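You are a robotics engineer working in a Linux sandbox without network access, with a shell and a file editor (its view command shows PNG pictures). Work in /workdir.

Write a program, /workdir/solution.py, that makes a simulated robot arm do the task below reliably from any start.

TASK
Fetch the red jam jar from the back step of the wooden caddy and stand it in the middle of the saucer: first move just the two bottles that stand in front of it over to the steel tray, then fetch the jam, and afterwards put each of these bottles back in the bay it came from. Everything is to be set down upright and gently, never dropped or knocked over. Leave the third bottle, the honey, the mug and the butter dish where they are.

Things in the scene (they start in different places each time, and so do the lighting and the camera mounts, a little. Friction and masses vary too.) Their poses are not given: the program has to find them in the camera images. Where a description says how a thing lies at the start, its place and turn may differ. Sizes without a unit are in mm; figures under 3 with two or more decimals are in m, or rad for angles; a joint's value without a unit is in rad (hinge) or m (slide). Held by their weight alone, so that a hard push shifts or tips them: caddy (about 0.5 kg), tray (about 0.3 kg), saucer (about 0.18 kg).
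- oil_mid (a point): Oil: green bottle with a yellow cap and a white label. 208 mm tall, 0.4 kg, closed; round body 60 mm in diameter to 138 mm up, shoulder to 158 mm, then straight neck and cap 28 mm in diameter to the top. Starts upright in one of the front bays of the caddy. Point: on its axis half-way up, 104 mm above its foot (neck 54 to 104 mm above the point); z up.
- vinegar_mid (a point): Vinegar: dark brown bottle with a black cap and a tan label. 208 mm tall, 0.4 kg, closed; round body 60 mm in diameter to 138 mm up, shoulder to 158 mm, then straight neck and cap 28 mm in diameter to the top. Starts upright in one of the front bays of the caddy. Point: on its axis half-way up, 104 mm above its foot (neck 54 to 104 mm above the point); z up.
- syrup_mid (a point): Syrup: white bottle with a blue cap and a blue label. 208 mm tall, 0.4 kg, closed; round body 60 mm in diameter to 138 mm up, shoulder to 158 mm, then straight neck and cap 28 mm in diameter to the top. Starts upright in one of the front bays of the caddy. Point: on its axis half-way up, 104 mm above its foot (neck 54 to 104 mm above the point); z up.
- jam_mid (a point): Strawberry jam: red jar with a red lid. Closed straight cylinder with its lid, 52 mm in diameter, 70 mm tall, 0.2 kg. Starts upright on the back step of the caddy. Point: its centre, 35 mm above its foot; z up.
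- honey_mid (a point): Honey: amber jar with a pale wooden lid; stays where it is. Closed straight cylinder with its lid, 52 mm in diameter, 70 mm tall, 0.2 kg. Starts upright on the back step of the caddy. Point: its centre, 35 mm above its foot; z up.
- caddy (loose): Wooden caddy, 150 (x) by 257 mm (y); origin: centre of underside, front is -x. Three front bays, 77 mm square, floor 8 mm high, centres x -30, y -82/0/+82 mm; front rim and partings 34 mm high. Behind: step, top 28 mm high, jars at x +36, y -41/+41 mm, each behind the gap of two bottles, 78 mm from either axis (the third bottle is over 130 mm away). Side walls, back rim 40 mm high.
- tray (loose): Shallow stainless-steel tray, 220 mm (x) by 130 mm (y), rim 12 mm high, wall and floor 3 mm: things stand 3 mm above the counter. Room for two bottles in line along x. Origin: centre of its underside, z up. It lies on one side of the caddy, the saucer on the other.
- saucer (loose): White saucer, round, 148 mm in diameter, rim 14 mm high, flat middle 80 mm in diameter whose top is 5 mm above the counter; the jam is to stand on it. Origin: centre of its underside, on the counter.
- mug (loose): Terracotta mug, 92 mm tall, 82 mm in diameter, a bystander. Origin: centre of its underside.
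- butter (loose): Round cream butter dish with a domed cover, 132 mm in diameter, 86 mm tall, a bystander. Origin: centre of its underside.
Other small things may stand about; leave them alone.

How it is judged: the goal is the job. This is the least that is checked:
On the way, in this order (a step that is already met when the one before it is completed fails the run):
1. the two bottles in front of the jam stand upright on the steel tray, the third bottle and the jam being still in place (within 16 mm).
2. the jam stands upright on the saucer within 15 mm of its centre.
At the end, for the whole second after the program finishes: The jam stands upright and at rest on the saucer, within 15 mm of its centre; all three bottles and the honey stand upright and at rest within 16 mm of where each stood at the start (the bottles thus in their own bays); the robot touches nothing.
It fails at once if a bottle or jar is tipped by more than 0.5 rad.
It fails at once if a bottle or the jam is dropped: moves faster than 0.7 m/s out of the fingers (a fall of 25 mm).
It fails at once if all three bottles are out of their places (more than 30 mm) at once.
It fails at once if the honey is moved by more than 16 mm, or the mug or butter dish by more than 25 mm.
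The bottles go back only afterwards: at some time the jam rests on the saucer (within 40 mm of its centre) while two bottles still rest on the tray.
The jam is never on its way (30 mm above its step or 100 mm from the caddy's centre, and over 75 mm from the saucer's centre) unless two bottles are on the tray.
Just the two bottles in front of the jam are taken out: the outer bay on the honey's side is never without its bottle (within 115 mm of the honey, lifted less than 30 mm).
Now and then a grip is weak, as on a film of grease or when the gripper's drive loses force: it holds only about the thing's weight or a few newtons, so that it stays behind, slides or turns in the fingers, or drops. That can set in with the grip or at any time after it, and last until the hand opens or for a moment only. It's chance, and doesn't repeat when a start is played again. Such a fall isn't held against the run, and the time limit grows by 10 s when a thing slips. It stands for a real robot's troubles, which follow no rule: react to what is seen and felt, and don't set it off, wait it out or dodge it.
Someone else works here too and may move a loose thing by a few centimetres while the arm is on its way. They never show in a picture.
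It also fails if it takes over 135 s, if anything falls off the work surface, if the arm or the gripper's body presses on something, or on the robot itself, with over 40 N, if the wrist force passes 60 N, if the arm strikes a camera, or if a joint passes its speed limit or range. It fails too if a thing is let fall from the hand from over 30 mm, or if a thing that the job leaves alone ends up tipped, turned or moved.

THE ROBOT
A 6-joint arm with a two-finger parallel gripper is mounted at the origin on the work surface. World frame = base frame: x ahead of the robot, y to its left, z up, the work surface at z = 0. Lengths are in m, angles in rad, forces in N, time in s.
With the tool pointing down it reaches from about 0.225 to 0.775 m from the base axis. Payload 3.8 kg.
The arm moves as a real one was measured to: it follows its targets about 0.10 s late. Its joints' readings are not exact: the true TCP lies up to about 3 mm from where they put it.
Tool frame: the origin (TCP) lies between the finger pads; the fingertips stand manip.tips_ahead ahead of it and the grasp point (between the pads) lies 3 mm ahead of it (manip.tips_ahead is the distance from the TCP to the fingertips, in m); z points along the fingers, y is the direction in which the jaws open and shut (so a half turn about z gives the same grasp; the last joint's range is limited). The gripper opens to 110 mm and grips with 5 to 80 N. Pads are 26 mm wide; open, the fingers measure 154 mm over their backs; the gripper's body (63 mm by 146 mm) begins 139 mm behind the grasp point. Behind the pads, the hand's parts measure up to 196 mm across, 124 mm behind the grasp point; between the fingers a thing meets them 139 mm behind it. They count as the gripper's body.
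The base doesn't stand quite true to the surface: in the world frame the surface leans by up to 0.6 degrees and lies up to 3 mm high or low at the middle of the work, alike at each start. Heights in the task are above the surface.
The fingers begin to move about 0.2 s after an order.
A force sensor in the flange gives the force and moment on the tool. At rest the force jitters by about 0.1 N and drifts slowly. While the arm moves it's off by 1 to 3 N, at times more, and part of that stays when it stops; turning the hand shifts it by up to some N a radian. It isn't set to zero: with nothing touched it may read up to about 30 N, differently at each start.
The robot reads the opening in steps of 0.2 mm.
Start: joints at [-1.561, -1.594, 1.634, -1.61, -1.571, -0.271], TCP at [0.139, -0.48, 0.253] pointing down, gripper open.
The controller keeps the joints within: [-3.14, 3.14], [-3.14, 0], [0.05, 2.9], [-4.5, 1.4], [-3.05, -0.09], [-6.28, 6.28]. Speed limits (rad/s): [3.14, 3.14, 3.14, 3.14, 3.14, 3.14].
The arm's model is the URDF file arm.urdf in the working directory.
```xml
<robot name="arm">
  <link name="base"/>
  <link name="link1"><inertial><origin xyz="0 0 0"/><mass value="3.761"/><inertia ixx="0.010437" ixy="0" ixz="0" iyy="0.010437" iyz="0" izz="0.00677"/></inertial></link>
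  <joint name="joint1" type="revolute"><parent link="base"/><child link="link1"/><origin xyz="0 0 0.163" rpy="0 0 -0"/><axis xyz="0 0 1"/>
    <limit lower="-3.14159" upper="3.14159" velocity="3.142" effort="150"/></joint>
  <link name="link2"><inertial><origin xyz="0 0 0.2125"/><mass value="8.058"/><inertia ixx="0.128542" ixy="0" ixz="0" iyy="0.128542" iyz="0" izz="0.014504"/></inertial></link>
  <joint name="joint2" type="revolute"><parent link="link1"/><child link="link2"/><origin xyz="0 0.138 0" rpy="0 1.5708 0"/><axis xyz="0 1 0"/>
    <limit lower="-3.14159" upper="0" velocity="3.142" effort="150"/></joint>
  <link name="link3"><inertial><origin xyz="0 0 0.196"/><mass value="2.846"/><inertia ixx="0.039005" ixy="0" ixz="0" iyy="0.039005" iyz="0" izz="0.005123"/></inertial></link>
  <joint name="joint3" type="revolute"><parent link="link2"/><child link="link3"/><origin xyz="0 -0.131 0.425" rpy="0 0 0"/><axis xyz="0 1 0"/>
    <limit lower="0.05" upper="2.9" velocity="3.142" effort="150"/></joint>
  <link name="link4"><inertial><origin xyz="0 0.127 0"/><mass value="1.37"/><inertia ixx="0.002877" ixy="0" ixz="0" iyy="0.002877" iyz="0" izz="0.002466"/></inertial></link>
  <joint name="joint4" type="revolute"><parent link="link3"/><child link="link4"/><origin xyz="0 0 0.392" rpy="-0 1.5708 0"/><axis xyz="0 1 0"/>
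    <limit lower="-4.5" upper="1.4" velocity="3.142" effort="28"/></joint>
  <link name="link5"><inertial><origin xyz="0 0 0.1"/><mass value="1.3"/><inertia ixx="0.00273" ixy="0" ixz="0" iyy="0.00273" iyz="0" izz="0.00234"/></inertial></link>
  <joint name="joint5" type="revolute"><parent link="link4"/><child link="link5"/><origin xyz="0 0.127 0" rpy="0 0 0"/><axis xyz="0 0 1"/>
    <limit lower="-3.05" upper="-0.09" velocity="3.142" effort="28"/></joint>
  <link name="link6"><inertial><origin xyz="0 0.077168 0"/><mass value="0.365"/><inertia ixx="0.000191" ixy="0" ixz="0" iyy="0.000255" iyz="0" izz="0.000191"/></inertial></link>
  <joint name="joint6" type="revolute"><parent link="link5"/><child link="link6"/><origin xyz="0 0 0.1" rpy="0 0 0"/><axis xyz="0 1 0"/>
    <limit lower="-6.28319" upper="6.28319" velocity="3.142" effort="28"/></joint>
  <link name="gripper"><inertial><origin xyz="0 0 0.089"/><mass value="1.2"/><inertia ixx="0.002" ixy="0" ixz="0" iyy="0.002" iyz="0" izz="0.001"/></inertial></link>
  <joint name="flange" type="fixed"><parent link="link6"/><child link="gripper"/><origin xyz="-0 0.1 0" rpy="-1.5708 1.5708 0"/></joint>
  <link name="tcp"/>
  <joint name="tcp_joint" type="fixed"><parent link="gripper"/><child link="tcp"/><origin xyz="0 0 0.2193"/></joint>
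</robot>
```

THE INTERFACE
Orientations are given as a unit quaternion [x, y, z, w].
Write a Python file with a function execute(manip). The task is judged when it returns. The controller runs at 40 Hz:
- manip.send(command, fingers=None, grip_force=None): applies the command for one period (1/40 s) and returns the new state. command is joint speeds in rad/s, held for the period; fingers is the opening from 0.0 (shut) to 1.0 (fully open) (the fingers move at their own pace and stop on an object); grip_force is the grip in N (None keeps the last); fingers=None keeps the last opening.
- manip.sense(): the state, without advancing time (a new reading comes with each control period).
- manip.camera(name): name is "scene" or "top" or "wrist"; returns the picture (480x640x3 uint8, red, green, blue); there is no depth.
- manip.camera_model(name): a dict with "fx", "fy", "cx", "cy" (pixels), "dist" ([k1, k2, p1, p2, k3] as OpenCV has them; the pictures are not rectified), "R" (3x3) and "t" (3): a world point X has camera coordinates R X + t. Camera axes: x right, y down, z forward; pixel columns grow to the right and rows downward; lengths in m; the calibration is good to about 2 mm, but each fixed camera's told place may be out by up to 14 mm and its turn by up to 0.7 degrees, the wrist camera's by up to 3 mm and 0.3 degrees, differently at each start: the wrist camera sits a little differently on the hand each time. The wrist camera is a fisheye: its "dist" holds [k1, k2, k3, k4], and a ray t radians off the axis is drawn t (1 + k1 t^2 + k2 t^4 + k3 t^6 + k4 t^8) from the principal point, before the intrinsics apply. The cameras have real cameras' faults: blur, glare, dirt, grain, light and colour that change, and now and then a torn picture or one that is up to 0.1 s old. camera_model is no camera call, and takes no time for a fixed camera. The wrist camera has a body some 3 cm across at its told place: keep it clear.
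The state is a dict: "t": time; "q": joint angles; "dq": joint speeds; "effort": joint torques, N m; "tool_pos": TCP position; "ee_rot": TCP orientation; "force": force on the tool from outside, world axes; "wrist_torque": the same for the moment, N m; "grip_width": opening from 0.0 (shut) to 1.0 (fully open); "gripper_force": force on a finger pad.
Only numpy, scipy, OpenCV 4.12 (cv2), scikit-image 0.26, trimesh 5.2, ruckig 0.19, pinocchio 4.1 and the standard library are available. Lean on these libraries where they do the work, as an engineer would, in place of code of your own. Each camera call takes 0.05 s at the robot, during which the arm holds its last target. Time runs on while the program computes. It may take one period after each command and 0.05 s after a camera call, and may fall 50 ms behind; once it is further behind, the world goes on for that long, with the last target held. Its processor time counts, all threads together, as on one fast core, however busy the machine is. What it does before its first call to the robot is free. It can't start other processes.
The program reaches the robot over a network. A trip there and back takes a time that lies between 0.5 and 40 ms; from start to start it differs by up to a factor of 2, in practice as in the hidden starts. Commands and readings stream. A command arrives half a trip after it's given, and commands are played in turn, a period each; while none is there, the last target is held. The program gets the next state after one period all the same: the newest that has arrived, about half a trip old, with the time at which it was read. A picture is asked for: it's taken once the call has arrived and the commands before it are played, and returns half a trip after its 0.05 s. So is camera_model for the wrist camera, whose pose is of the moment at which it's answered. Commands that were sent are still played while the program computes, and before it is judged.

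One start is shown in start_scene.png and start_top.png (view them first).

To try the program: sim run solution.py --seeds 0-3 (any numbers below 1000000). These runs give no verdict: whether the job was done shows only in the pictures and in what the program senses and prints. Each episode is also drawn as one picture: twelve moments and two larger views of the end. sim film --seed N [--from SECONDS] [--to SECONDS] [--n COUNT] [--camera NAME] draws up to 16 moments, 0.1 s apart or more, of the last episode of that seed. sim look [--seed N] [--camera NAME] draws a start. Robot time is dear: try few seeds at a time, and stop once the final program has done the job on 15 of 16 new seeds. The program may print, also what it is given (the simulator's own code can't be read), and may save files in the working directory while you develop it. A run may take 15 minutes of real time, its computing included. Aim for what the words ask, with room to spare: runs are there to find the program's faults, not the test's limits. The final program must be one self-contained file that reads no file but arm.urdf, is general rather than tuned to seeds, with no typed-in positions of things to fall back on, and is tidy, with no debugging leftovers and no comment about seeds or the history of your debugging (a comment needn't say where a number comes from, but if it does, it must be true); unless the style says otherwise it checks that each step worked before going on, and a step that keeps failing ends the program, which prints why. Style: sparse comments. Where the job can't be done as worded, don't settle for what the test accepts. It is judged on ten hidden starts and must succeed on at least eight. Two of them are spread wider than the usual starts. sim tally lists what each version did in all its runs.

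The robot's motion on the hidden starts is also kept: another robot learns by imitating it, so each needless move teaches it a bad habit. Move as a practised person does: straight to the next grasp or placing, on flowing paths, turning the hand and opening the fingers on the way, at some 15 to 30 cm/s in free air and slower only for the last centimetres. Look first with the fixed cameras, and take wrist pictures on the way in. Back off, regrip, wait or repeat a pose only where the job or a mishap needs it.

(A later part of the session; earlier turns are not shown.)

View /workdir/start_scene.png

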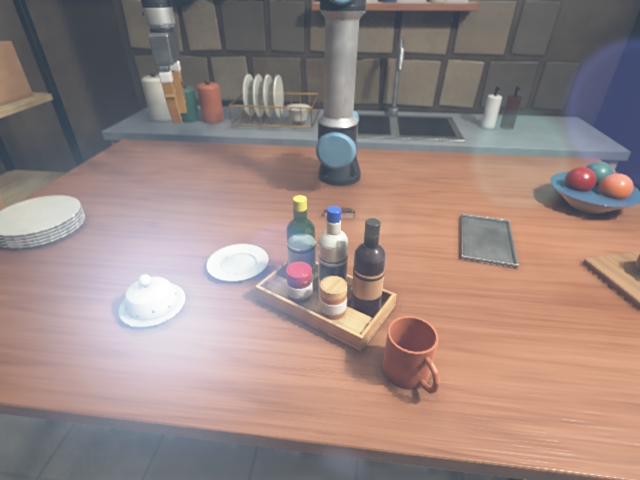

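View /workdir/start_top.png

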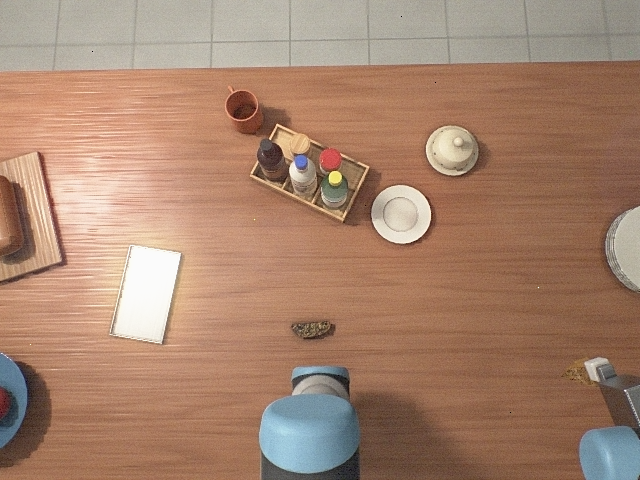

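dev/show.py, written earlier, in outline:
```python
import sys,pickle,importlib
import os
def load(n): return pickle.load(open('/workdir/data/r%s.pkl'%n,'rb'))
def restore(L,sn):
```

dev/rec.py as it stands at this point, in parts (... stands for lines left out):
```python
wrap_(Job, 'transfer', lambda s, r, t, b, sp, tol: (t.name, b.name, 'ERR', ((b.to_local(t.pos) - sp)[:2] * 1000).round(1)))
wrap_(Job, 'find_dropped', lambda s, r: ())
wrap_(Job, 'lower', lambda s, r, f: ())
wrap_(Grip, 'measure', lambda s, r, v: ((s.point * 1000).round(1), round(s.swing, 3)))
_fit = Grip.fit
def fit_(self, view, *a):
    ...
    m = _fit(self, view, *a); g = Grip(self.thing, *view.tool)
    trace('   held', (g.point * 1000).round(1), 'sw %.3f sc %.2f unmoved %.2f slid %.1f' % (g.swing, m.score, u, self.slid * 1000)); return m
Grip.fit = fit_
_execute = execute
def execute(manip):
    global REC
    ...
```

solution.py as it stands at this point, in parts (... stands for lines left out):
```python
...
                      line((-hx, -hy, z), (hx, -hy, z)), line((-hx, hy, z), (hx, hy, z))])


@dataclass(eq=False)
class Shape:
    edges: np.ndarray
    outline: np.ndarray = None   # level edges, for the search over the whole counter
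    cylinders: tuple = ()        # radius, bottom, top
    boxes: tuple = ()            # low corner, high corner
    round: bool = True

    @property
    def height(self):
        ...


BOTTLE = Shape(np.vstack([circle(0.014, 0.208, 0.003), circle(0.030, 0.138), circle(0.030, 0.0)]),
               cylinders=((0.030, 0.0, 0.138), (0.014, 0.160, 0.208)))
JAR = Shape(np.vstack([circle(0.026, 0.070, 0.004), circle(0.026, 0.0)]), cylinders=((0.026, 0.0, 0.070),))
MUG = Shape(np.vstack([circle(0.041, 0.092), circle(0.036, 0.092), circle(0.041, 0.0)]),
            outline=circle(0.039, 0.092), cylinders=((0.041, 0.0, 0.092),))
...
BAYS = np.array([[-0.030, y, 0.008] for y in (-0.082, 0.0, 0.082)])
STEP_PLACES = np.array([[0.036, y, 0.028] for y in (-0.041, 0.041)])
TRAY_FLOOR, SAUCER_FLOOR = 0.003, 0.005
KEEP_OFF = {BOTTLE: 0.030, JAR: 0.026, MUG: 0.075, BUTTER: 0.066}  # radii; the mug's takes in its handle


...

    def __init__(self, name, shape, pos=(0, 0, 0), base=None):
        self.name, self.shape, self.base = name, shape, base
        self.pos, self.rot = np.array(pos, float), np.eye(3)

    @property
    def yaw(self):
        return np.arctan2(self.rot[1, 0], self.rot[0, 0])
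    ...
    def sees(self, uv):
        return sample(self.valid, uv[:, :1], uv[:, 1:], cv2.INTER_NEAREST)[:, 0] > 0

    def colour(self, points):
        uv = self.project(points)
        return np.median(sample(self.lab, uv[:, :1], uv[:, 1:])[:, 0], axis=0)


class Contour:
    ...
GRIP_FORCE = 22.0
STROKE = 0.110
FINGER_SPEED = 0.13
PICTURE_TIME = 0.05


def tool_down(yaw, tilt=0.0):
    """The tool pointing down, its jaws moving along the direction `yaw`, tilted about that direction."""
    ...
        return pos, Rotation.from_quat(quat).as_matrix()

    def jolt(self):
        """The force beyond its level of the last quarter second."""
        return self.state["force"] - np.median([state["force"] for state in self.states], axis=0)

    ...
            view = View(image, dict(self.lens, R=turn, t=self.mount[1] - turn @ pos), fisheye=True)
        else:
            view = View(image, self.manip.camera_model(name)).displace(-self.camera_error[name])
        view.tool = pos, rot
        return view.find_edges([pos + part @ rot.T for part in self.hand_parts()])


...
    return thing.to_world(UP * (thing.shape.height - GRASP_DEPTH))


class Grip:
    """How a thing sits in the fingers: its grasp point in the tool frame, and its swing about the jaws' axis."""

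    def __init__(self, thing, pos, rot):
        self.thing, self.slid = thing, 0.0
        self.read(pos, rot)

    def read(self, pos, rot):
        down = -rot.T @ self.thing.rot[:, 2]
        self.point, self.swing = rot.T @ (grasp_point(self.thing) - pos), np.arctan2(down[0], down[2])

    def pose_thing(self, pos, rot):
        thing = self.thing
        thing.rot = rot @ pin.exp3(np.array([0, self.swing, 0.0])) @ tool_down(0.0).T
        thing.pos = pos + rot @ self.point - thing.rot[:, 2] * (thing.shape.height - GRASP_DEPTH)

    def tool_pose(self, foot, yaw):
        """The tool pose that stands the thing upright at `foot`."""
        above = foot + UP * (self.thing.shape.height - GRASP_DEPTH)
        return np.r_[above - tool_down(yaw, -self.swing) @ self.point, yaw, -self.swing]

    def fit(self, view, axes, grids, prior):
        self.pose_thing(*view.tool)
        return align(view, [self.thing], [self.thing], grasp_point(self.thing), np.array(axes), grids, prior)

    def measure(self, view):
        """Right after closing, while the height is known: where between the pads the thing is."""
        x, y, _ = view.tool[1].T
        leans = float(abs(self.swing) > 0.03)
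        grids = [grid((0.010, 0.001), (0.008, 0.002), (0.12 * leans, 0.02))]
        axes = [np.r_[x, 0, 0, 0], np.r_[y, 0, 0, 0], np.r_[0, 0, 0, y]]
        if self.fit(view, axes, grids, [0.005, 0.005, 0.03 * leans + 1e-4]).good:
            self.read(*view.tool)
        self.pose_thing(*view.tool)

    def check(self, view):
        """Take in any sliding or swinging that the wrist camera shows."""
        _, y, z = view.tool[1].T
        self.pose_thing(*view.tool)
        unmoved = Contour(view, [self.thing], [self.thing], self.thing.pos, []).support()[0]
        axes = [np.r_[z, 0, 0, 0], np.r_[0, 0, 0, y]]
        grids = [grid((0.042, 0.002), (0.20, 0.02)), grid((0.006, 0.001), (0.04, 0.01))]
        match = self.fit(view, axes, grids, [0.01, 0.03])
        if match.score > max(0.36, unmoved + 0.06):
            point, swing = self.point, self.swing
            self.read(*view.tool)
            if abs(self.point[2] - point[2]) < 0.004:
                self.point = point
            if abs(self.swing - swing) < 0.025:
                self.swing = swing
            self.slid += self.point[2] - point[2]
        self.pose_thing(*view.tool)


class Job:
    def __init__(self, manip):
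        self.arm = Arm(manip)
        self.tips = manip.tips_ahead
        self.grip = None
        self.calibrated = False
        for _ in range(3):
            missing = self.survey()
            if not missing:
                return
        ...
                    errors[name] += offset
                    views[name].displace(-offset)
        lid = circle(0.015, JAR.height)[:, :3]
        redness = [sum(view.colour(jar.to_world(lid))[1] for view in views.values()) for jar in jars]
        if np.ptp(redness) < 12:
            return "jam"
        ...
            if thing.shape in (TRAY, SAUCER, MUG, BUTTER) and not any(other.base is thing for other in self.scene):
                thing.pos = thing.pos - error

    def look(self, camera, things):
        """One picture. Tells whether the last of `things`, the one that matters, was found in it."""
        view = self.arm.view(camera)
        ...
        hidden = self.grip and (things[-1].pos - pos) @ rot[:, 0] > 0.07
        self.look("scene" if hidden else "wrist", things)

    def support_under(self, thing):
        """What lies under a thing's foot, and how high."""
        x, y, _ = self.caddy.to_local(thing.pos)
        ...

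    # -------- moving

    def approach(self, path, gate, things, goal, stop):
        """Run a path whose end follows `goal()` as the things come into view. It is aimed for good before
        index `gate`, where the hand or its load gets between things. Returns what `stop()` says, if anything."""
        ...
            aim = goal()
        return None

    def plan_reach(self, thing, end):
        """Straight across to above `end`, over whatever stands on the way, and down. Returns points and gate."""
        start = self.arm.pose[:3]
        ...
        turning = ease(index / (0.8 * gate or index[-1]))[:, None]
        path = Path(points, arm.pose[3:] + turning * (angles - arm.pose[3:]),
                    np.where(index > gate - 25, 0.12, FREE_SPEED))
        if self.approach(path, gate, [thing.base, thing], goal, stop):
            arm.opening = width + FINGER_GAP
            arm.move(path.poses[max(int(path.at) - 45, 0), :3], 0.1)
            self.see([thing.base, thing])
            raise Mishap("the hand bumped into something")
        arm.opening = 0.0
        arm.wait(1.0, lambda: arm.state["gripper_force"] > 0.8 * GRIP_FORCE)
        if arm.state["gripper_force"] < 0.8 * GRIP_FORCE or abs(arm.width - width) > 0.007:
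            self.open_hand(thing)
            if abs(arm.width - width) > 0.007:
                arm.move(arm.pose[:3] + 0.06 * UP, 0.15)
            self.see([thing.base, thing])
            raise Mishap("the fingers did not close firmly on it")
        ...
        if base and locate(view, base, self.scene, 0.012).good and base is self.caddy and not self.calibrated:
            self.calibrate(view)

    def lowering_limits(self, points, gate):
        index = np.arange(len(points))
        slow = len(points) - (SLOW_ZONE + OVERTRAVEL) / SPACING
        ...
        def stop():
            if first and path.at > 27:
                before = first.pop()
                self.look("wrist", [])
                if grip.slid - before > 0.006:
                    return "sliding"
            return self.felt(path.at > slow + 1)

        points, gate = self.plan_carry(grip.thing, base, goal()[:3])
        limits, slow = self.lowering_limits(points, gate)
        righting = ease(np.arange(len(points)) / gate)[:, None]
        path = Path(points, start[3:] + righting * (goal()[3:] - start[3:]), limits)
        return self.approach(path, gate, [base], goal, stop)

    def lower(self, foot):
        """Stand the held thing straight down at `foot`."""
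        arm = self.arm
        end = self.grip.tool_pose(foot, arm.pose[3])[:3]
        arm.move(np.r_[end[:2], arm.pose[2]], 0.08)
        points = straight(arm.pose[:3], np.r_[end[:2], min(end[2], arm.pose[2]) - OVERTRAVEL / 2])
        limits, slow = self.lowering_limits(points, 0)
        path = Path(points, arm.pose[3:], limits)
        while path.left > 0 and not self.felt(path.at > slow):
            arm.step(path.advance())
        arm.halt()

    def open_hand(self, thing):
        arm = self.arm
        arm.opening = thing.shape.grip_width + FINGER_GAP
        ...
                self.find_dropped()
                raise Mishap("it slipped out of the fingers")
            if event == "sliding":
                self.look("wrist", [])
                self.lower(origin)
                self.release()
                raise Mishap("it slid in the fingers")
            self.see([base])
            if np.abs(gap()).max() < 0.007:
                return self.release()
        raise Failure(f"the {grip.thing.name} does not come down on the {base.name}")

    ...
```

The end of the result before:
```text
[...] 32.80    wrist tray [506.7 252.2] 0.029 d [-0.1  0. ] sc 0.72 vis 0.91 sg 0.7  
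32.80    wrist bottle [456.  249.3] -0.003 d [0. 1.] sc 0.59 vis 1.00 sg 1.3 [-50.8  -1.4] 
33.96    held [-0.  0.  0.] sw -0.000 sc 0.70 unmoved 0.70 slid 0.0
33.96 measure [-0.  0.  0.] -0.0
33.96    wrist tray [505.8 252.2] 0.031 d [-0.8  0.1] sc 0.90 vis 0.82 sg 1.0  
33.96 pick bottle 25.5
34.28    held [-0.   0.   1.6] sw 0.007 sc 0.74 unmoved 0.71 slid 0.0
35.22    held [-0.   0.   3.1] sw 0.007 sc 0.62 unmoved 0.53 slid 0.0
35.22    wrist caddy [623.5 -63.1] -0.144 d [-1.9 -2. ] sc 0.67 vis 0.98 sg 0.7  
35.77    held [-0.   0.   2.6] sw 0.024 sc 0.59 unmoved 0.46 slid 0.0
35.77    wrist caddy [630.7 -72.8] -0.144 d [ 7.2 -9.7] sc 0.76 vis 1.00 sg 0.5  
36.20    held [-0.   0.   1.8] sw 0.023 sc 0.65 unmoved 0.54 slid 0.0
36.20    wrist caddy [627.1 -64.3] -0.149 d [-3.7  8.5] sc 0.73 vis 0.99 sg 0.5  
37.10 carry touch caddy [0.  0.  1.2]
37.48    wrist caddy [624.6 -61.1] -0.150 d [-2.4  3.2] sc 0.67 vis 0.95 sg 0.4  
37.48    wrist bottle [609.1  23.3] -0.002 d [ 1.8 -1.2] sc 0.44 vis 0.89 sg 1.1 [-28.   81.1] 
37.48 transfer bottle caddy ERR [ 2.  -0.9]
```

```bash
cd /workdir; head -60 data/r1.txt; python dev/plot.py 1 3 12; python dev/show.py 1 $(grep -E "held" data/r1.txt | head -6 | cut -d' ' -f1); cp dev/z.png dev/z2.png; python dev/show.py 0 3.77 15.03 20.09 21.57 22.2 29.55
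```

View /workdir/dev/z2.png

View /workdir/dev/z.png

```text
0.11 survey None [('caddy', [0.64, 0.108]), ('tray', [0.51, 0.4]), ('saucer', [0.544, -0.369]), ('butter', [0.687, -0.254]), ('mug', [0.702, 0.337])] 0.03428774532820412 3.141592653589793
3.77    wrist caddy [639.   97.1] 0.014 d [ -1.3 -10.6] sc 0.67 vis 0.96 sg 0.5  
3.77    wrist bottle [608.5  97.7] 0.014 d [-0.5  1. ] sc 0.68 vis 1.00 sg 1.2 [-30.5   1. ] 
4.33    wrist caddy [638.1  97.6] 0.015 d [-1.   0.5] sc 0.71 vis 0.94 sg 0.5  
4.33    wrist bottle [607.7  99.5] 0.015 d [0.1 1.3] sc 0.72 vis 1.00 sg 1.1 [-30.3   2.3] 
5.48    held [-2.3  3.8  0. ] sw -0.000 sc 0.45 unmoved 0.28 slid 0.0
5.48 measure [-2.3  3.8  0. ] -0.0
5.48    wrist caddy [638.2  97.9] 0.019 d [0.2 0.3] sc 0.65 vis 0.61 sg 0.6  
5.48    wrist bottle [609.8  15.4] 0.019 d [0. 0.] sc 0.45 vis 0.16 sg 3.2 [-30. -82.] BAD
5.48    wrist bottle [608.  180.8] 0.019 d [1.4 1.4] sc 0.52 vis 1.00 sg 0.7 [-28.6  83.4] 
5.48    wrist jam [675.   57.3] 0.019 d [ 0.  -0.3] sc 0.62 vis 0.36 sg 2.4 [ 36.  -41.3] 
5.48    wrist jar [672.5 139.7] 0.019 d [-1.  0.] sc 0.52 vis 1.00 sg 1.2 [35.  41.1] 
5.60    scene caddy [639.9 107.4] 0.041 d [1.7 9.4] sc 0.67 vis 1.00 sg 2.0  
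5.60 calibrate {'top': array([-0.0079,  0.02  ,  0.    ]), 'scene': array([0.0098, 0.0005, 0.    ])}
5.60 pick bottle 25.5
5.99    held [-2.3  3.8 33.4] sw 0.081 sc 0.59 unmoved 0.45 slid 0.0
6.02 carry sliding tray [ 144.8 -277.6   -2.6]
6.22    held [-2.3  3.8 33.8] sw 0.082 sc 0.59 unmoved 0.59 slid 33.4
6.69 lower
7.08    wrist caddy [638.   97.8] 0.017 d [-0.3 -0.1] sc 0.53 vis 0.77 sg 0.4  
7.08    wrist bottle [608.   96.5] -0.002 d [ 4.3 12.5] sc 0.59 vis 1.00 sg 1.2 [-29.9  -0.9] 
7.89    held [-2.5  3.7  0. ] sw 0.000 sc 0.43 unmoved 0.27 slid 0.0
7.89 measure [-2.5  3.7  0. ] 0.0
7.89    wrist caddy [638.3  97.8] 0.021 d [0.3 0. ] sc 0.70 vis 0.62 sg 0.5  
7.89 pick bottle 25.5
8.27    held [-2.5  3.7 33.9] sw 0.081 sc 0.63 unmoved 0.45 slid 0.0
8.29 carry sliding tray [ 145.3 -280.4   -3. ]
8.50    held [-2.5  3.7 34.6] sw 0.079 sc 0.61 unmoved 0.61 slid 33.9
8.97 lower
9.35    wrist caddy [637.7  97.7] 0.015 d [-0.6 -0.1] sc 0.56 vis 0.78 sg 0.4  
9.35    wrist bottle [601.5  93.3] -0.007 d [-1.9 12. ] sc 0.57 vis 0.92 sg 1.2 [-36.3  -3.8] 
10.17    held [-0.8  2.1  0.1] sw 0.000 sc 0.43 unmoved 0.44 slid 0.0
10.17 measure [-0.8  2.1  0.1] 0.0
10.17    wrist caddy [638.3  97.6] 0.023 d [ 0.6 -0.1] sc 0.67 vis 0.62 sg 0.6  
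10.17 pick bottle 25.5
10.49    held [-0.8  2.1 41.4] sw 0.074 sc 0.60 unmoved 0.39 slid 0.0
10.52 carry sliding tray [ 140.4 -284.8  -10.7]
10.72    held [-0.8  2.1 41.4] sw 0.072 sc 0.59 unmoved 0.59 slid 41.3
11.19 lower
11.57    wrist caddy [638.   97.7] 0.015 d [-0.3  0.1] sc 0.53 vis 0.80 sg 0.4  
11.57    wrist bottle [608.8  90.7] -0.008 d [ 9.8 13. ] sc 0.49 vis 0.95 sg 1.2 [-29.4  -6.6] 
12.42    held [-1.9  4.7 -0. ] sw 0.000 sc 0.45 unmoved 0.30 slid 0.0
12.42 measure [-1.9  4.7 -0. ] 0.0
12.42    wrist caddy [638.4  97.8] 0.021 d [0.4 0.1] sc 0.67 vis 0.63 sg 0.5  
12.42 pick bottle 25.5
12.74    held [-1.9  4.7 37.9] sw 0.078 sc 0.60 unmoved 0.42 slid 0.0
12.77 carry sliding tray [ 145.  -286.5   -7. ]
12.97    held [-1.9  4.7 38.1] sw 0.080 sc 0.59 unmoved 0.59 slid 37.9
13.45 lower
13.82    wrist caddy [638.1  97.6] 0.018 d [-0.3 -0.2] sc 0.57 vis 0.79 sg 0.4  
13.82    wrist bottle [605.5 103.2] -0.003 d [ 2. 28.] sc 0.71 vis 0.98 sg 1.1 [-32.5   6.2] 
14.76    wrist caddy [637.7  97.7] 0.018 d [-0.4  0.1] sc 0.66 vis 0.92 sg 0.5  
14.76    wrist bottle [605.5  96.4] -0.004 d [ 0.4 -6.9] sc 0.71 vis 1.00 sg 1.2 [-32.2  -0.7] 
14.96    wrist caddy [637.8  97.2] 0.019 d [ 0.2 -0.5] sc 0.69 vis 0.90 sg 0.5  
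14.96    wrist bottle [605.7  95.4] -0.002 d [ 0.  -0.5] sc 0.72 vis 1.00 sg 1.2 [-32.2  -1.2] 
16.03    held [-0.9  4.8 -0. ] sw 0.000 sc 0.40 unmoved 0.39 slid 0.0
16.03 measure [-0.9  4.8 -0. ] 0.0
16.03    wrist caddy [638.3  97.4] 0.023 d [0.5 0.3] sc 0.66 vis 0.62 sg 0.6  
16.03 pick bottle 25.5
16.37    held [-0.9  4.8 38.1] sw 0.081 sc 0.60 unmoved 0.37 slid 0.0
```

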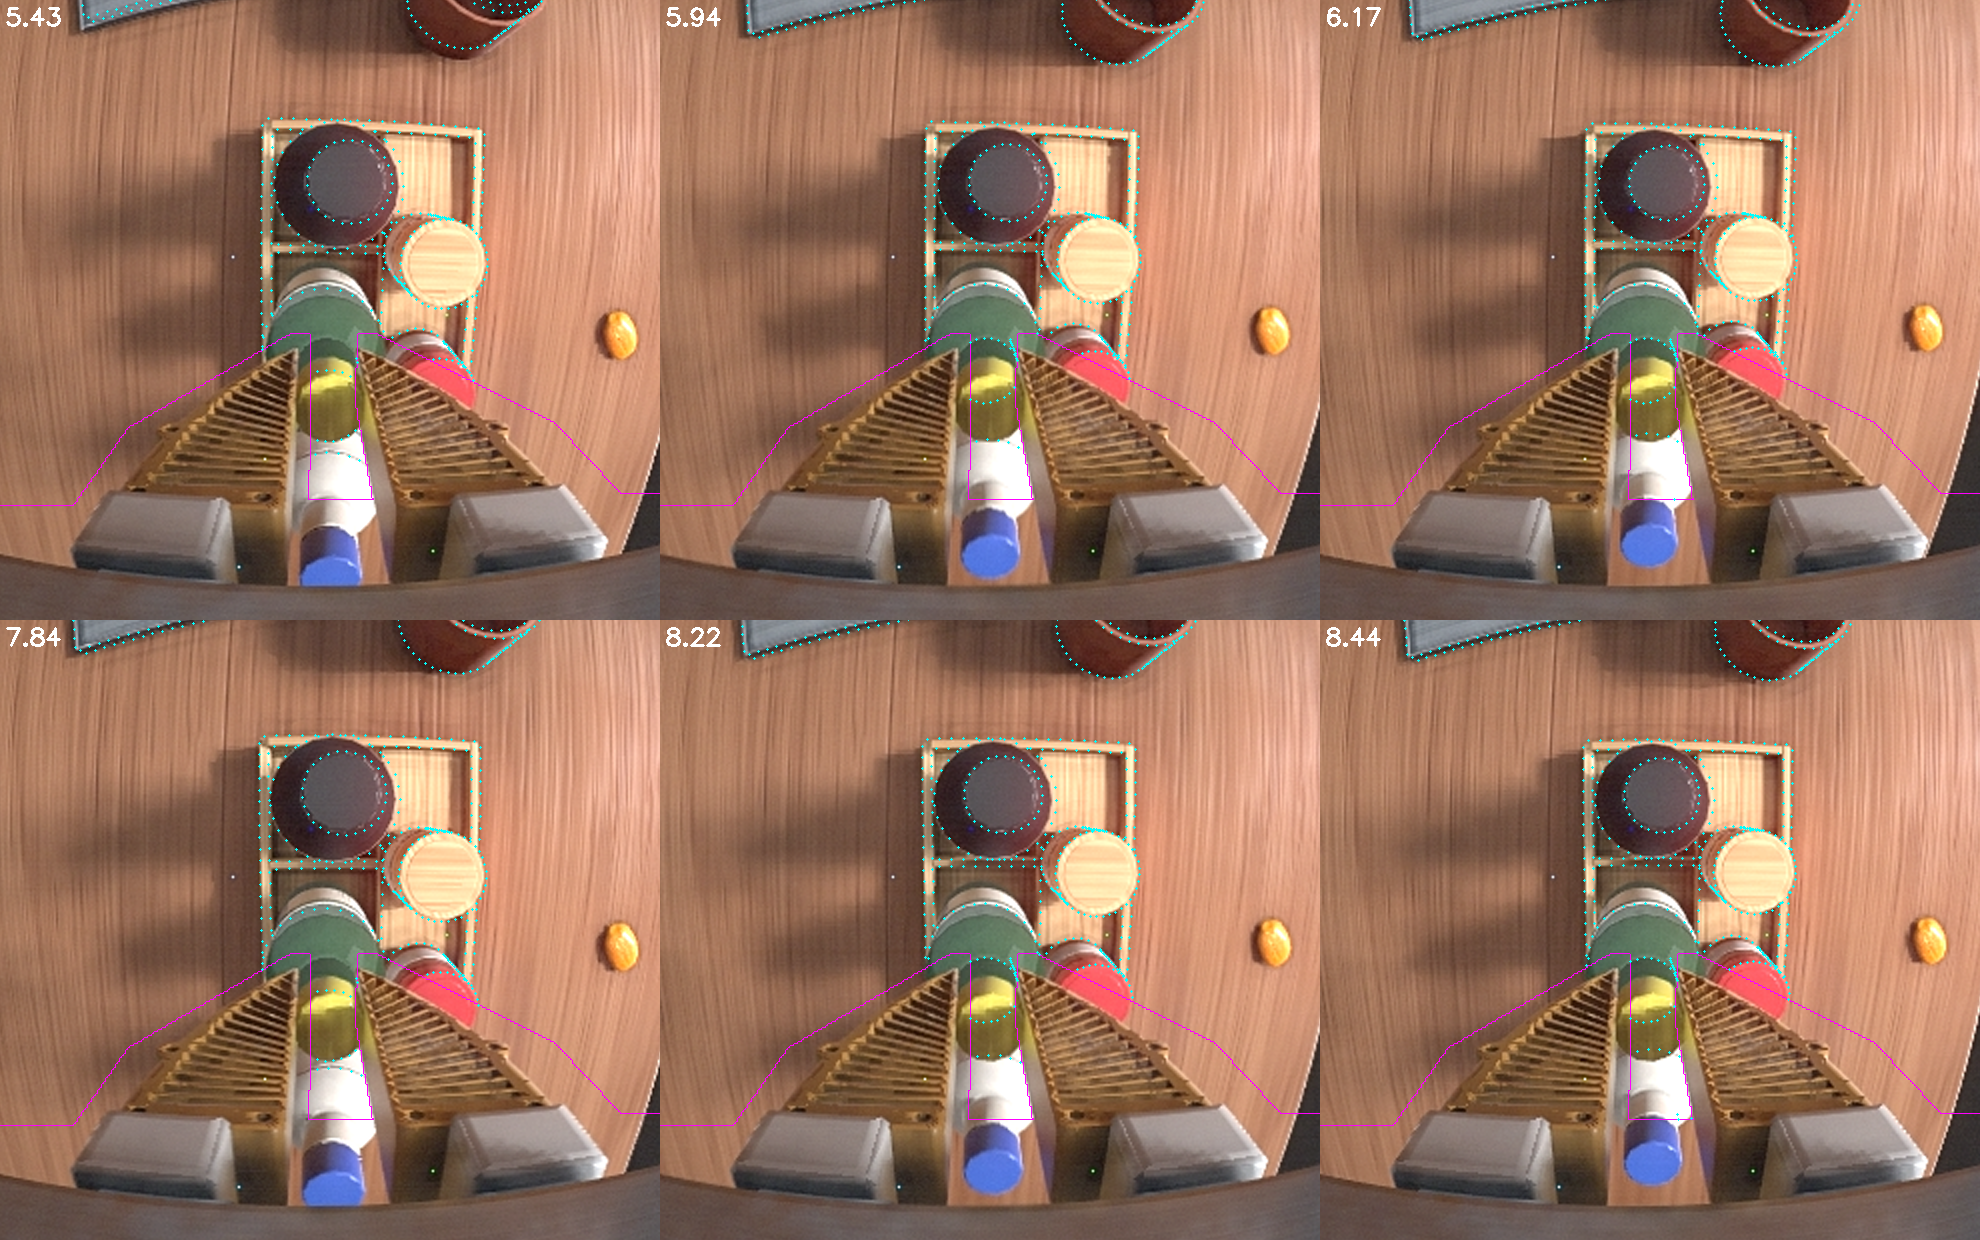

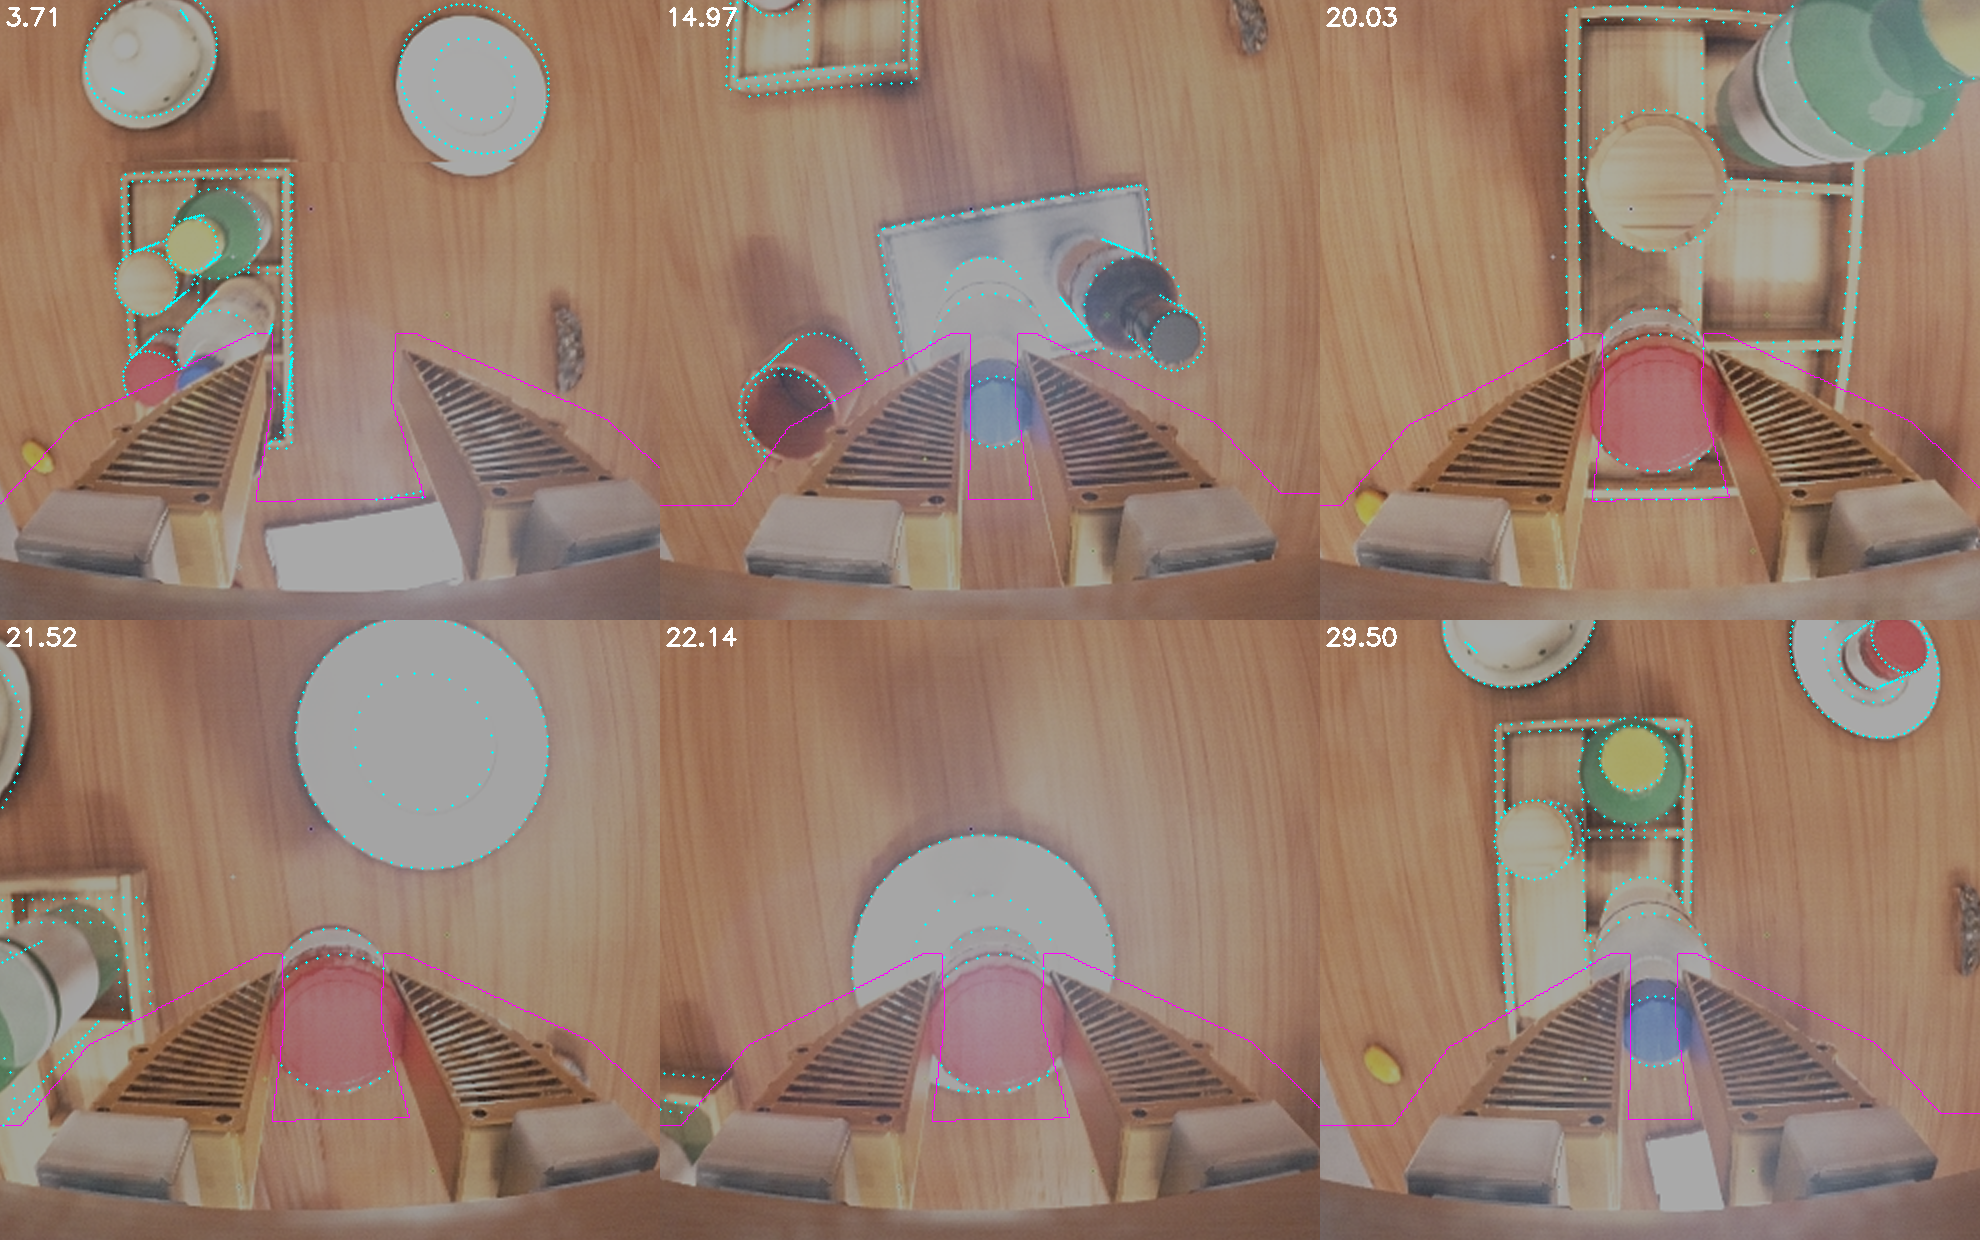

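```bash
cd /workdir; python - <<'E'
s=open('solution.py').read()
def rep(a,b):
    global s
    assert s.count(a)==1,(s.count(a),a)
    s=s.replace(a,b)
def between(a,b,new):
    global s
    i=s.index(a); j=s.index(b,i); s=s[:i]+new+s[j:]

rep('''@dataclass(eq=False)
class Shape:''','''def turned_surface(*rings):
    """Surface samples, rows of point and normal, from profile pieces (r0, z0, r1, z1, number of rings)."""
    rows = []
    for r0, z0, r1, z1, count in rings:
        for u in (np.arange(count) + 0.5) / count:
            ring = circle(r0 + u * (r1 - r0), z0 + u * (z1 - z0), 0.007)
            rows.append(np.c_[ring[:, :3], ring[:, 4] * (z1 - z0), -ring[:, 3] * (z1 - z0), np.full(len(ring), r0 - r1)])
    return np.vstack(rows)


@dataclass(eq=False)
class Shape:''')
rep('''    round: bool = True
''','''    surface: np.ndarray = None   # for watching it in the fingers
    round: bool = True
''')
rep('''               cylinders=((0.030, 0.0, 0.138), (0.014, 0.160, 0.208)))''','''               cylinders=((0.030, 0.0, 0.138), (0.014, 0.160, 0.208)),
               surface=turned_surface((0.030, 0.0, 0.030, 0.138, 11), (0.030, 0.138, 0.014, 0.158, 3),
                                      (0.014, 0.158, 0.014, 0.208, 7), (0.014, 0.208, 0.005, 0.208, 3)))''')
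rep('''cylinders=((0.026, 0.0, 0.070),))''','''cylinders=((0.026, 0.0, 0.070),),
            surface=turned_surface((0.026, 0.0, 0.026, 0.070, 12), (0.026, 0.070, 0.010, 0.070, 5)))''')
rep('''        self.pos, self.rot = np.array(pos, float), np.eye(3)
''','''        self.pos, self.rot = np.array(pos, float), np.eye(3)
        self.doubt = np.inf  # how far off the wrist camera's last fix of it may be
''')
rep('''    def colour(self, points):
        uv = self.project(points)
        return np.median(sample(self.lab, uv[:, :1], uv[:, 1:])[:, 0], axis=0)
''','''    def colours(self, points):
        uv = self.project(points.reshape(-1, 3)).reshape(-1, points.shape[-2], 2)
        return sample(self.lab, uv[..., 0], uv[..., 1])
''')
rep("sum(view.colour(jar.to_world(lid))[1] for view in views.values())","sum(np.median(view.colours(jar.to_world(lid))[..., 1]) for view in views.values())")
rep("maxlen=10","maxlen=14")
rep("of the last quarter second","of the last third of a second")
rep("PICTURE_TIME = 0.05\n","PICTURE_TIME = 0.05\nSTALEST = 0.1\n")
rep('''        view.tool = pos, rot
''','''        view.tool, view.drift = (pos, rot), (pos - self.tool(ago=PICTURE_TIME + STALEST)[0])[:2]
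''')
rep("TRIES = 5\n","SURE = 0.0035\nTRIES = 5\n")

between("class Grip:","class Job:",'''class Grip:
    """How a thing sits in the fingers: its grasp point in the tool frame, and its swing about the jaws' axis."""

    def __init__(self, thing, view):
        """`view` is a wrist picture taken right after closing, while the thing's height is still known."""
        self.thing, self.slid = thing, 0.0
        pos, rot = view.tool
        self.read(pos, rot)
        self.point[1] = np.clip(self.point[1], -0.004, 0.004)
        self.pose_thing(pos, rot)
        axes = np.c_[rot.T[:2], np.zeros((2, 3))]
        if align(view, [thing], [thing], thing.pos, axes, [grid((0.004, 0.001), (0.003, 0.001))], [0.003, 0.003]).good:
            self.read(pos, rot)
        self.pose_thing(pos, rot)
        local, normals = np.hsplit(thing.shape.surface, 2)
        points = thing.to_world(local)
        shown = (((thing.to_local(view.eye) - local) * normals).sum(1) > 0) & view.sees(view.project(points))
        shown &= ~thing.hides(points, view.eye)
        self.marks = local[shown] - UP * (thing.shape.height - GRASP_DEPTH)
        self.looks = self.pattern(view.colours(points[shown]))[0]

    @staticmethod
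    def pattern(colours):
        values = ((colours - colours.mean(1, keepdims=True)) * (1, 2, 2)).reshape(len(colours), -1)
        return values / (np.linalg.norm(values, axis=1, keepdims=True) + 1e-6)

    def read(self, pos, rot):
        down = -rot.T @ self.thing.rot[:, 2]
        self.point, self.swing = rot.T @ (grasp_point(self.thing) - pos), np.arctan2(down[0], down[2])

    def pose_thing(self, pos, rot):
        thing = self.thing
        thing.rot = rot @ tool_down(0.0, -self.swing).T
        thing.pos = pos + rot @ self.point - thing.rot[:, 2] * (thing.shape.height - GRASP_DEPTH)

    def tool_pose(self, foot, yaw):
        """The tool pose that stands the thing upright at `foot`."""
        above = foot + UP * (self.thing.shape.height - GRASP_DEPTH)
        return np.r_[above - tool_down(yaw, -self.swing) @ self.point, yaw, -self.swing]

    def mismatch(self, view, slides, swings):
        pos, rot = view.tool
        marks = np.array([self.marks @ tool_down(0.0, -self.swing - swing) for swing in swings])
        points = pos + (marks + self.point + np.multiply.outer(slides, UP)[:, None, None]) @ rot.T
        return 1 - (self.pattern(view.colours(points)) @ self.looks).reshape(len(slides), len(swings))

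    def check(self, view):
        """Take in sliding or swinging, if that explains the thing's looks clearly better than neither."""
        slides, swings = np.arange(-6, 15) * 0.003, np.arange(-8, 9) * 0.025
        cost = self.mismatch(view, slides, swings)
        i, j = np.unravel_index(cost.argmin(), cost.shape)
        if cost[i, j] < min(0.5 * cost[6, 8] - 0.01, 0.3):
            slides, swings = slides[i] + np.arange(-3, 4) * 0.001, swings[j] + np.arange(-3, 4) * 0.008
            cost = self.mismatch(view, slides, swings)
            i, j = np.unravel_index(cost.argmin(), cost.shape)
            self.point[2] += slides[i]
            self.slid += slides[i]
            self.swing += swings[j]
        self.pose_thing(*view.tool)


''')

between("    def look(self, camera","    def support_under",'''    def track(self, view, thing):
        """Update a caddy, tray or saucer. A shift that a stale picture or a fixed camera's error would explain
        is put down to the view, not to the thing."""
        pos, yaw = thing.pos.copy(), thing.yaw
        if not locate(view, thing, self.scene, 0.065).good:
            return False
        shift, drift = (thing.pos - pos)[:2], view.drift
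        if view.fisheye:
            stale = np.clip(shift @ drift / (drift @ drift + 1e-12), 0, 1) * drift
            doubt = np.linalg.norm(drift)
            if np.linalg.norm(shift) < SURE and np.isfinite(thing.doubt):
                keep, thing.doubt = thing.doubt < doubt, min(thing.doubt, doubt, SURE)
            else:
                keep = thing.doubt <= SURE < doubt and np.linalg.norm(shift - stale) < SURE
                thing.doubt = thing.doubt if keep else doubt
        else:
            keep = np.linalg.norm(shift) < (0.008 if thing is self.caddy else 0.018)
            thing.doubt = thing.doubt if keep else np.inf
        if keep:
            place_group(thing, self.scene, pos, yaw)
            view.displace(-np.r_[shift, 0])
        return True

    def look(self, camera, base, thing=None):
        """One picture of a base and of a thing on it. Tells whether the one that matters was found."""
        view = self.arm.view(camera)
        if self.grip:
            self.grip.pose_thing(*view.tool)
            if view.fisheye:
                self.grip.check(view)
        found = base is None or self.track(view, base)
        if thing is None or not (found or view.fisheye):
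            return found
        pos = thing.pos.copy()
        match = locate(view, thing, self.scene, 0.033)
        if thing.rot[2, 2] < 0.999 and view.fisheye:
            match = fit_lean(view, thing, self.scene)
        if match.good and (match.in_sight > 0.6 or np.linalg.norm(thing.pos - pos) < 0.005):
            return True
        thing.pos = pos
        return False

    def see(self, base, thing=None):
        """Look until they are found; tells whether that took one picture only."""
        for count, camera in enumerate(("wrist", "wrist", "scene", "top") * 2):
            if self.look(camera, base, thing):
                return count == 0
        raise Failure(f"no camera shows the {(thing or base).name} any more")

    def glance(self, base):
        """A look on the way in, from across the counter if the hand hides the target."""
        pos, rot = self.arm.tool()
        hidden = self.grip and (base.pos - pos) @ rot[:, 0] > 0.07
        self.look("scene" if hidden else "wrist", base)

''')

between("    def approach(","    def plan_reach",'''    def approach(self, path, gate, base, thing, goal, stop):
        """Run a path whose end follows `goal()` as the target comes into view. It is aimed for good before
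        index `gate`, where the hand or its load gets between things. Returns what `stop()` says, if anything."""
        aim = goal()
        early = gate - 125 if base and gate > 175 else np.inf
        looks = [gate - 22, gate - 8, gate - 1] if gate > 22 else []
        while path.left > 0:
            self.arm.step(path.advance())
            if reason := stop():
                self.arm.halt()
                return reason
            if path.at >= early:
                self.glance(base)
                early, by = np.inf, gate - 30
            elif looks and path.at >= looks[0]:
                looks.pop(0)
                if not self.see(base, thing):
                    path.speed = 0.0
                if base is None or base.doubt <= LEEWAY[base.shape]:
                    looks = []
                by = looks[0] - 2 if looks else gate
            else:
                continue
            path.bend(goal() - aim, by)
            aim = goal()
        return None

''')
rep("KEEP_OFF = {","LEEWAY = {CADDY: 0.004, SAUCER: 0.005, TRAY: 0.006}\nKEEP_OFF = {")
rep("self.approach(path, gate, [thing.base, thing], goal, stop)","self.approach(path, gate, thing.base, thing, goal, stop)")
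s=s.replace("self.see([thing.base, thing])","self.see(thing.base, thing)")
between("        if arm.state[\"gripper_force\"] < 0.8","    def lowering_limits",'''        missed = abs(arm.width - width) > 0.007
        if missed or arm.state["gripper_force"] < 0.8 * GRIP_FORCE:
            self.open_hand(thing)
            if missed:
                arm.move(arm.pose[:3] + 0.06 * UP, 0.15)
            self.see(thing.base, thing)
            raise Mishap("the fingers did not close firmly on it")
        view = arm.view("wrist")
        base, thing.base = thing.base, None
        self.grip = Grip(thing, view)
        if base and self.track(view, base) and base is self.caddy and not self.calibrated:
            self.calibrate(view)

''')
between("    def lowering_limits","    def felt","")
between("        points, gate = self.plan_carry(","    def open_hand",'''        points, gate = self.plan_carry(grip.thing, base, goal()[:3])
        index = np.arange(len(points))
        slow = len(points) - (SLOW_ZONE + OVERTRAVEL) / SPACING
        path = Path(points, start[3:] + ease(index / gate)[:, None] * (goal()[3:] - start[3:]),
                    np.select([index > slow, index > gate - 20], [TOUCH_SPEED, 0.08], CARRY_SPEED))
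        return self.approach(path, gate, base, None, goal, stop)

    def lower(self, foot):
        """Feel the way down until the held thing touches, or must be standing however far it has slid."""
        arm = self.arm
        end = self.grip.tool_pose(foot, arm.pose[3])[:3]
        arm.move(np.r_[end[:2], arm.pose[2]], 0.08)
        end[2] = min(end[2] - max(self.grip.slid, 0) - SLOW_ZONE, arm.pose[2] - SPACING)
        path = Path(straight(arm.pose[:3], end), arm.pose[3:], 1.5 * TOUCH_SPEED)
        while path.left > 0 and not self.felt(True):
            arm.step(path.advance())
        arm.halt()

''')
rep('''self.look("wrist", [])
                if grip''','''self.look("wrist", None)
                if grip''')
rep('''                self.look("wrist", [])
                self.lower''','''                self.lower''')
rep('''            self.see([base])
            if np.abs(gap()).max() < 0.007:
                return''','''            self.see(base)
            if np.linalg.norm(gap()[:2]) < LEEWAY[base.shape] and abs(arm.pose[4] + grip.swing) < 0.05:
                self.lower(base.to_world(spot))
                return''')
open('solution.py','w').write(s)

r=open('dev/rec.py').read()
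a=r.index("wrap_(Grip, 'measure'"); b=r.index("_execute =")
r=r[:a]+'''_mm = Grip.mismatch
def mm_(self, view, slides, swings):
    c = _mm(self, view, slides, swings); i, j = np.unravel_index(c.argmin(), c.shape)
    trace('   held' if len(slides) > 9 else '   SLIDE', 'dz %.1f sw %.3f cost %.3f null %.3f' % (slides[i] * 1000, swings[j], c[i, j], c[6, 8] if len(slides) > 9 else 0), (self.point * 1000).round(1)); return c
Grip.mismatch = mm_
_track = Job.track
def track_(self, view, thing):
    p = thing.pos.copy(); r = _track(self, view, thing)
    trace('     track moved', ((thing.pos - p)[:2] * 1000).round(1), 'doubt %.1f drift %.1f' % (thing.doubt * 1000, np.linalg.norm(view.drift) * 1000)); return r
Job.track = track_
'''+r[b:]
open('dev/rec.py','w').write(r)
E
cat > dev/t3.py <<'E'
from show import *
import time
cv2.setNumThreads(1)
for n in sys.argv[1:]:
    L=load(n); g=None; prev=None
    for sn in L['snaps']:
        if L['pics'][sn['pic']][0]!='wrist': continue
        v,sc,img,t=restore(L,sn)
        if sn['held'] is None: g=None; continue
        v.raw,v.field=edge_field(v.lab,v.valid); v.soft=cv2.GaussianBlur(v.field,(7,7),1.3)
        if g is None: g=Grip(sc[sn['held']],v); print('grip %.2f'%t,g.thing.name,len(g.marks),(g.point*1000).round(1)); continue
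        t0=time.time(); sl,sw=np.arange(-6, 15) * 0.003, np.arange(-8, 9) * 0.025
        c=g.mismatch(v,sl,sw); i,j=np.unravel_index(c.argmin(),c.shape)
        print('   %.2f dz %.0f sw %.3f cost %.3f null %.3f | +9mm %.3f +21 %.3f sw.05 %.3f %.3f sw.1 %.3f %.3f  %.0f ms'%(t,sl[i]*1000,sw[j],c[i,j],c[6,8],c[9].min(),c[13].min(),c[:,6].min(),c[:,10].min(),c[:,4].min(),c[:,12].min(),(time.time()-t0)*1000))
E
OMP_NUM_THREADS=1 python dev/t3.py 0 1
```

```text
grip 5.70 bottle 216 [ 1.1 -0.  -0. ]
   6.15 dz 0 sw 0.000 cost 0.015 null 0.015 | +9mm 0.068 +21 0.118 sw.05 0.197 0.111 sw.1 0.264 0.202  13 ms
   7.72 dz 3 sw 0.025 cost 0.298 null 0.303 | +9mm 0.312 +21 0.355 sw.05 0.402 0.347 sw.1 0.449 0.434  13 ms
   8.12 dz 3 sw 0.025 cost 0.306 null 0.308 | +9mm 0.322 +21 0.358 sw.05 0.413 0.355 sw.1 0.458 0.439  12 ms
grip 12.86 bottle 218 [0.1 0.2 0. ]
   13.19 dz 0 sw 0.000 cost 0.006 null 0.006 | +9mm 0.070 +21 0.207 sw.05 0.183 0.041 sw.1 0.264 0.045  12 ms
   14.97 dz 3 sw 0.000 cost 0.095 null 0.104 | +9mm 0.127 +21 0.224 sw.05 0.140 0.103 sw.1 0.167 0.100  13 ms
   15.38 dz 3 sw 0.000 cost 0.088 null 0.095 | +9mm 0.122 +21 0.220 sw.05 0.143 0.103 sw.1 0.170 0.093  13 ms
grip 19.68 jam 189 [-0.4 -0.5 -0. ]
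   20.03 dz 0 sw 0.000 cost 0.080 null 0.080 | +9mm 0.146 +21 0.249 sw.05 0.100 0.121 sw.1 0.141 0.215  13 ms
   21.52 dz 0 sw 0.000 cost 0.174 null 0.174 | +9mm 0.255 +21 0.365 sw.05 0.220 0.198 sw.1 0.274 0.292  12 ms
   22.14 dz -3 sw 0.050 cost 0.360 null 0.381 | +9mm 0.432 +21 0.433 sw.05 0.398 0.360 sw.1 0.422 0.405  11 ms
   22.48 dz -3 sw 0.025 cost 0.328 null 0.352 | +9mm 0.407 +21 0.411 sw.05 0.354 0.342 sw.1 0.370 0.383  12 ms
grip 27.48 bottle 217 [-0.3  0.4 -0. ]
   27.82 dz 0 sw 0.000 cost 0.046 null 0.046 | +9mm 0.139 +21 0.269 sw.05 0.120 0.070 sw.1 0.151 0.067  14 ms
   28.92 dz -3 sw 0.150 cost 0.055 null 0.146 | +9mm 0.185 +21 0.302 sw.05 0.235 0.117 sw.1 0.281 0.062  13 ms
   29.50 dz -3 sw 0.150 cost 0.068 null 0.115 | +9mm 0.171 +21 0.279 sw.05 0.184 0.104 sw.1 0.236 0.069  15 ms
grip 33.90 bottle 217 [0.  0.1 0. ]
   34.23 dz 0 sw 0.000 cost 0.007 null 0.007 | +9mm 0.054 +21 0.112 sw.05 0.113 0.107 sw.1 0.175 0.191  14 ms
   35.16 dz 3 sw 0.025 cost 0.169 null 0.193 | +9mm 0.201 +21 0.252 sw.05 0.204 0.195 sw.1 0.224 0.256  14 ms
   35.72 dz 3 sw -0.025 cost 0.344 null 0.361 | +9mm 0.368 +21 0.391 sw.05 0.360 0.414 sw.1 0.396 0.449  14 ms
   36.14 dz 0 sw 0.000 cost 0.355 null 0.355 | +9mm 0.388 +21 0.416 sw.05 0.427 0.411 sw.1 0.449 0.429  13 ms
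grip 5.43 bottle 228 [-1.2  4.9  0. ]
   5.94 dz 0 sw 0.000 cost 0.019 null 0.019 | +9mm 0.148 +21 0.371 sw.05 0.248 0.329 sw.1 0.398 0.379  14 ms
   6.17 dz 0 sw 0.000 cost 0.030 null 0.030 | +9mm 0.159 +21 0.378 sw.05 0.264 0.345 sw.1 0.409 0.374  14 ms
grip 7.84 bottle 229 [-1.6  5.2  0. ]
   8.22 dz 0 sw 0.000 cost 0.020 null 0.020 | +9mm 0.149 +21 0.375 sw.05 0.242 0.310 sw.1 0.367 0.369  15 ms
   8.44 dz 0 sw 0.000 cost 0.035 null 0.035 | +9mm 0.165 +21 0.394 sw.05 0.251 0.328 sw.1 0.366 0.368  14 ms
grip 10.11 bottle 230 [-1.8  3.6  0.1]
   10.44 dz 0 sw 0.000 cost 0.034 null 0.034 | +9mm 0.163 +21 0.314 sw.05 0.311 0.275 sw.1 0.408 0.412  16 ms
   10.67 dz 0 sw 0.000 cost 0.068 null 0.068 | +9mm 0.188 +21 0.325 sw.05 0.347 0.295 sw.1 0.432 0.405  15 ms
grip 12.37 bottle 225 [-1.9  4.7 -0. ]
   12.69 dz 0 sw 0.000 cost 0.018 null 0.018 | +9mm 0.150 +21 0.385 sw.05 0.253 0.333 sw.1 0.352 0.362  14 ms
   12.92 dz 0 sw 0.000 cost 0.039 null 0.039 | +9mm 0.177 +21 0.398 sw.05 0.283 0.335 sw.1 0.373 0.359  16 ms
grip 15.98 bottle 225 [-0.9  4.6 -0. ]
   16.31 dz 0 sw 0.000 cost 0.007 null 0.007 | +9mm 0.139 +21 0.351 sw.05 0.227 0.344 sw.1 0.354 0.401  16 ms
   16.54 dz 0 sw 0.000 cost 0.016 null 0.016 | +9mm 0.147 +21 0.358 sw.05 0.245 0.366 sw.1 0.364 0.398  15 ms
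```

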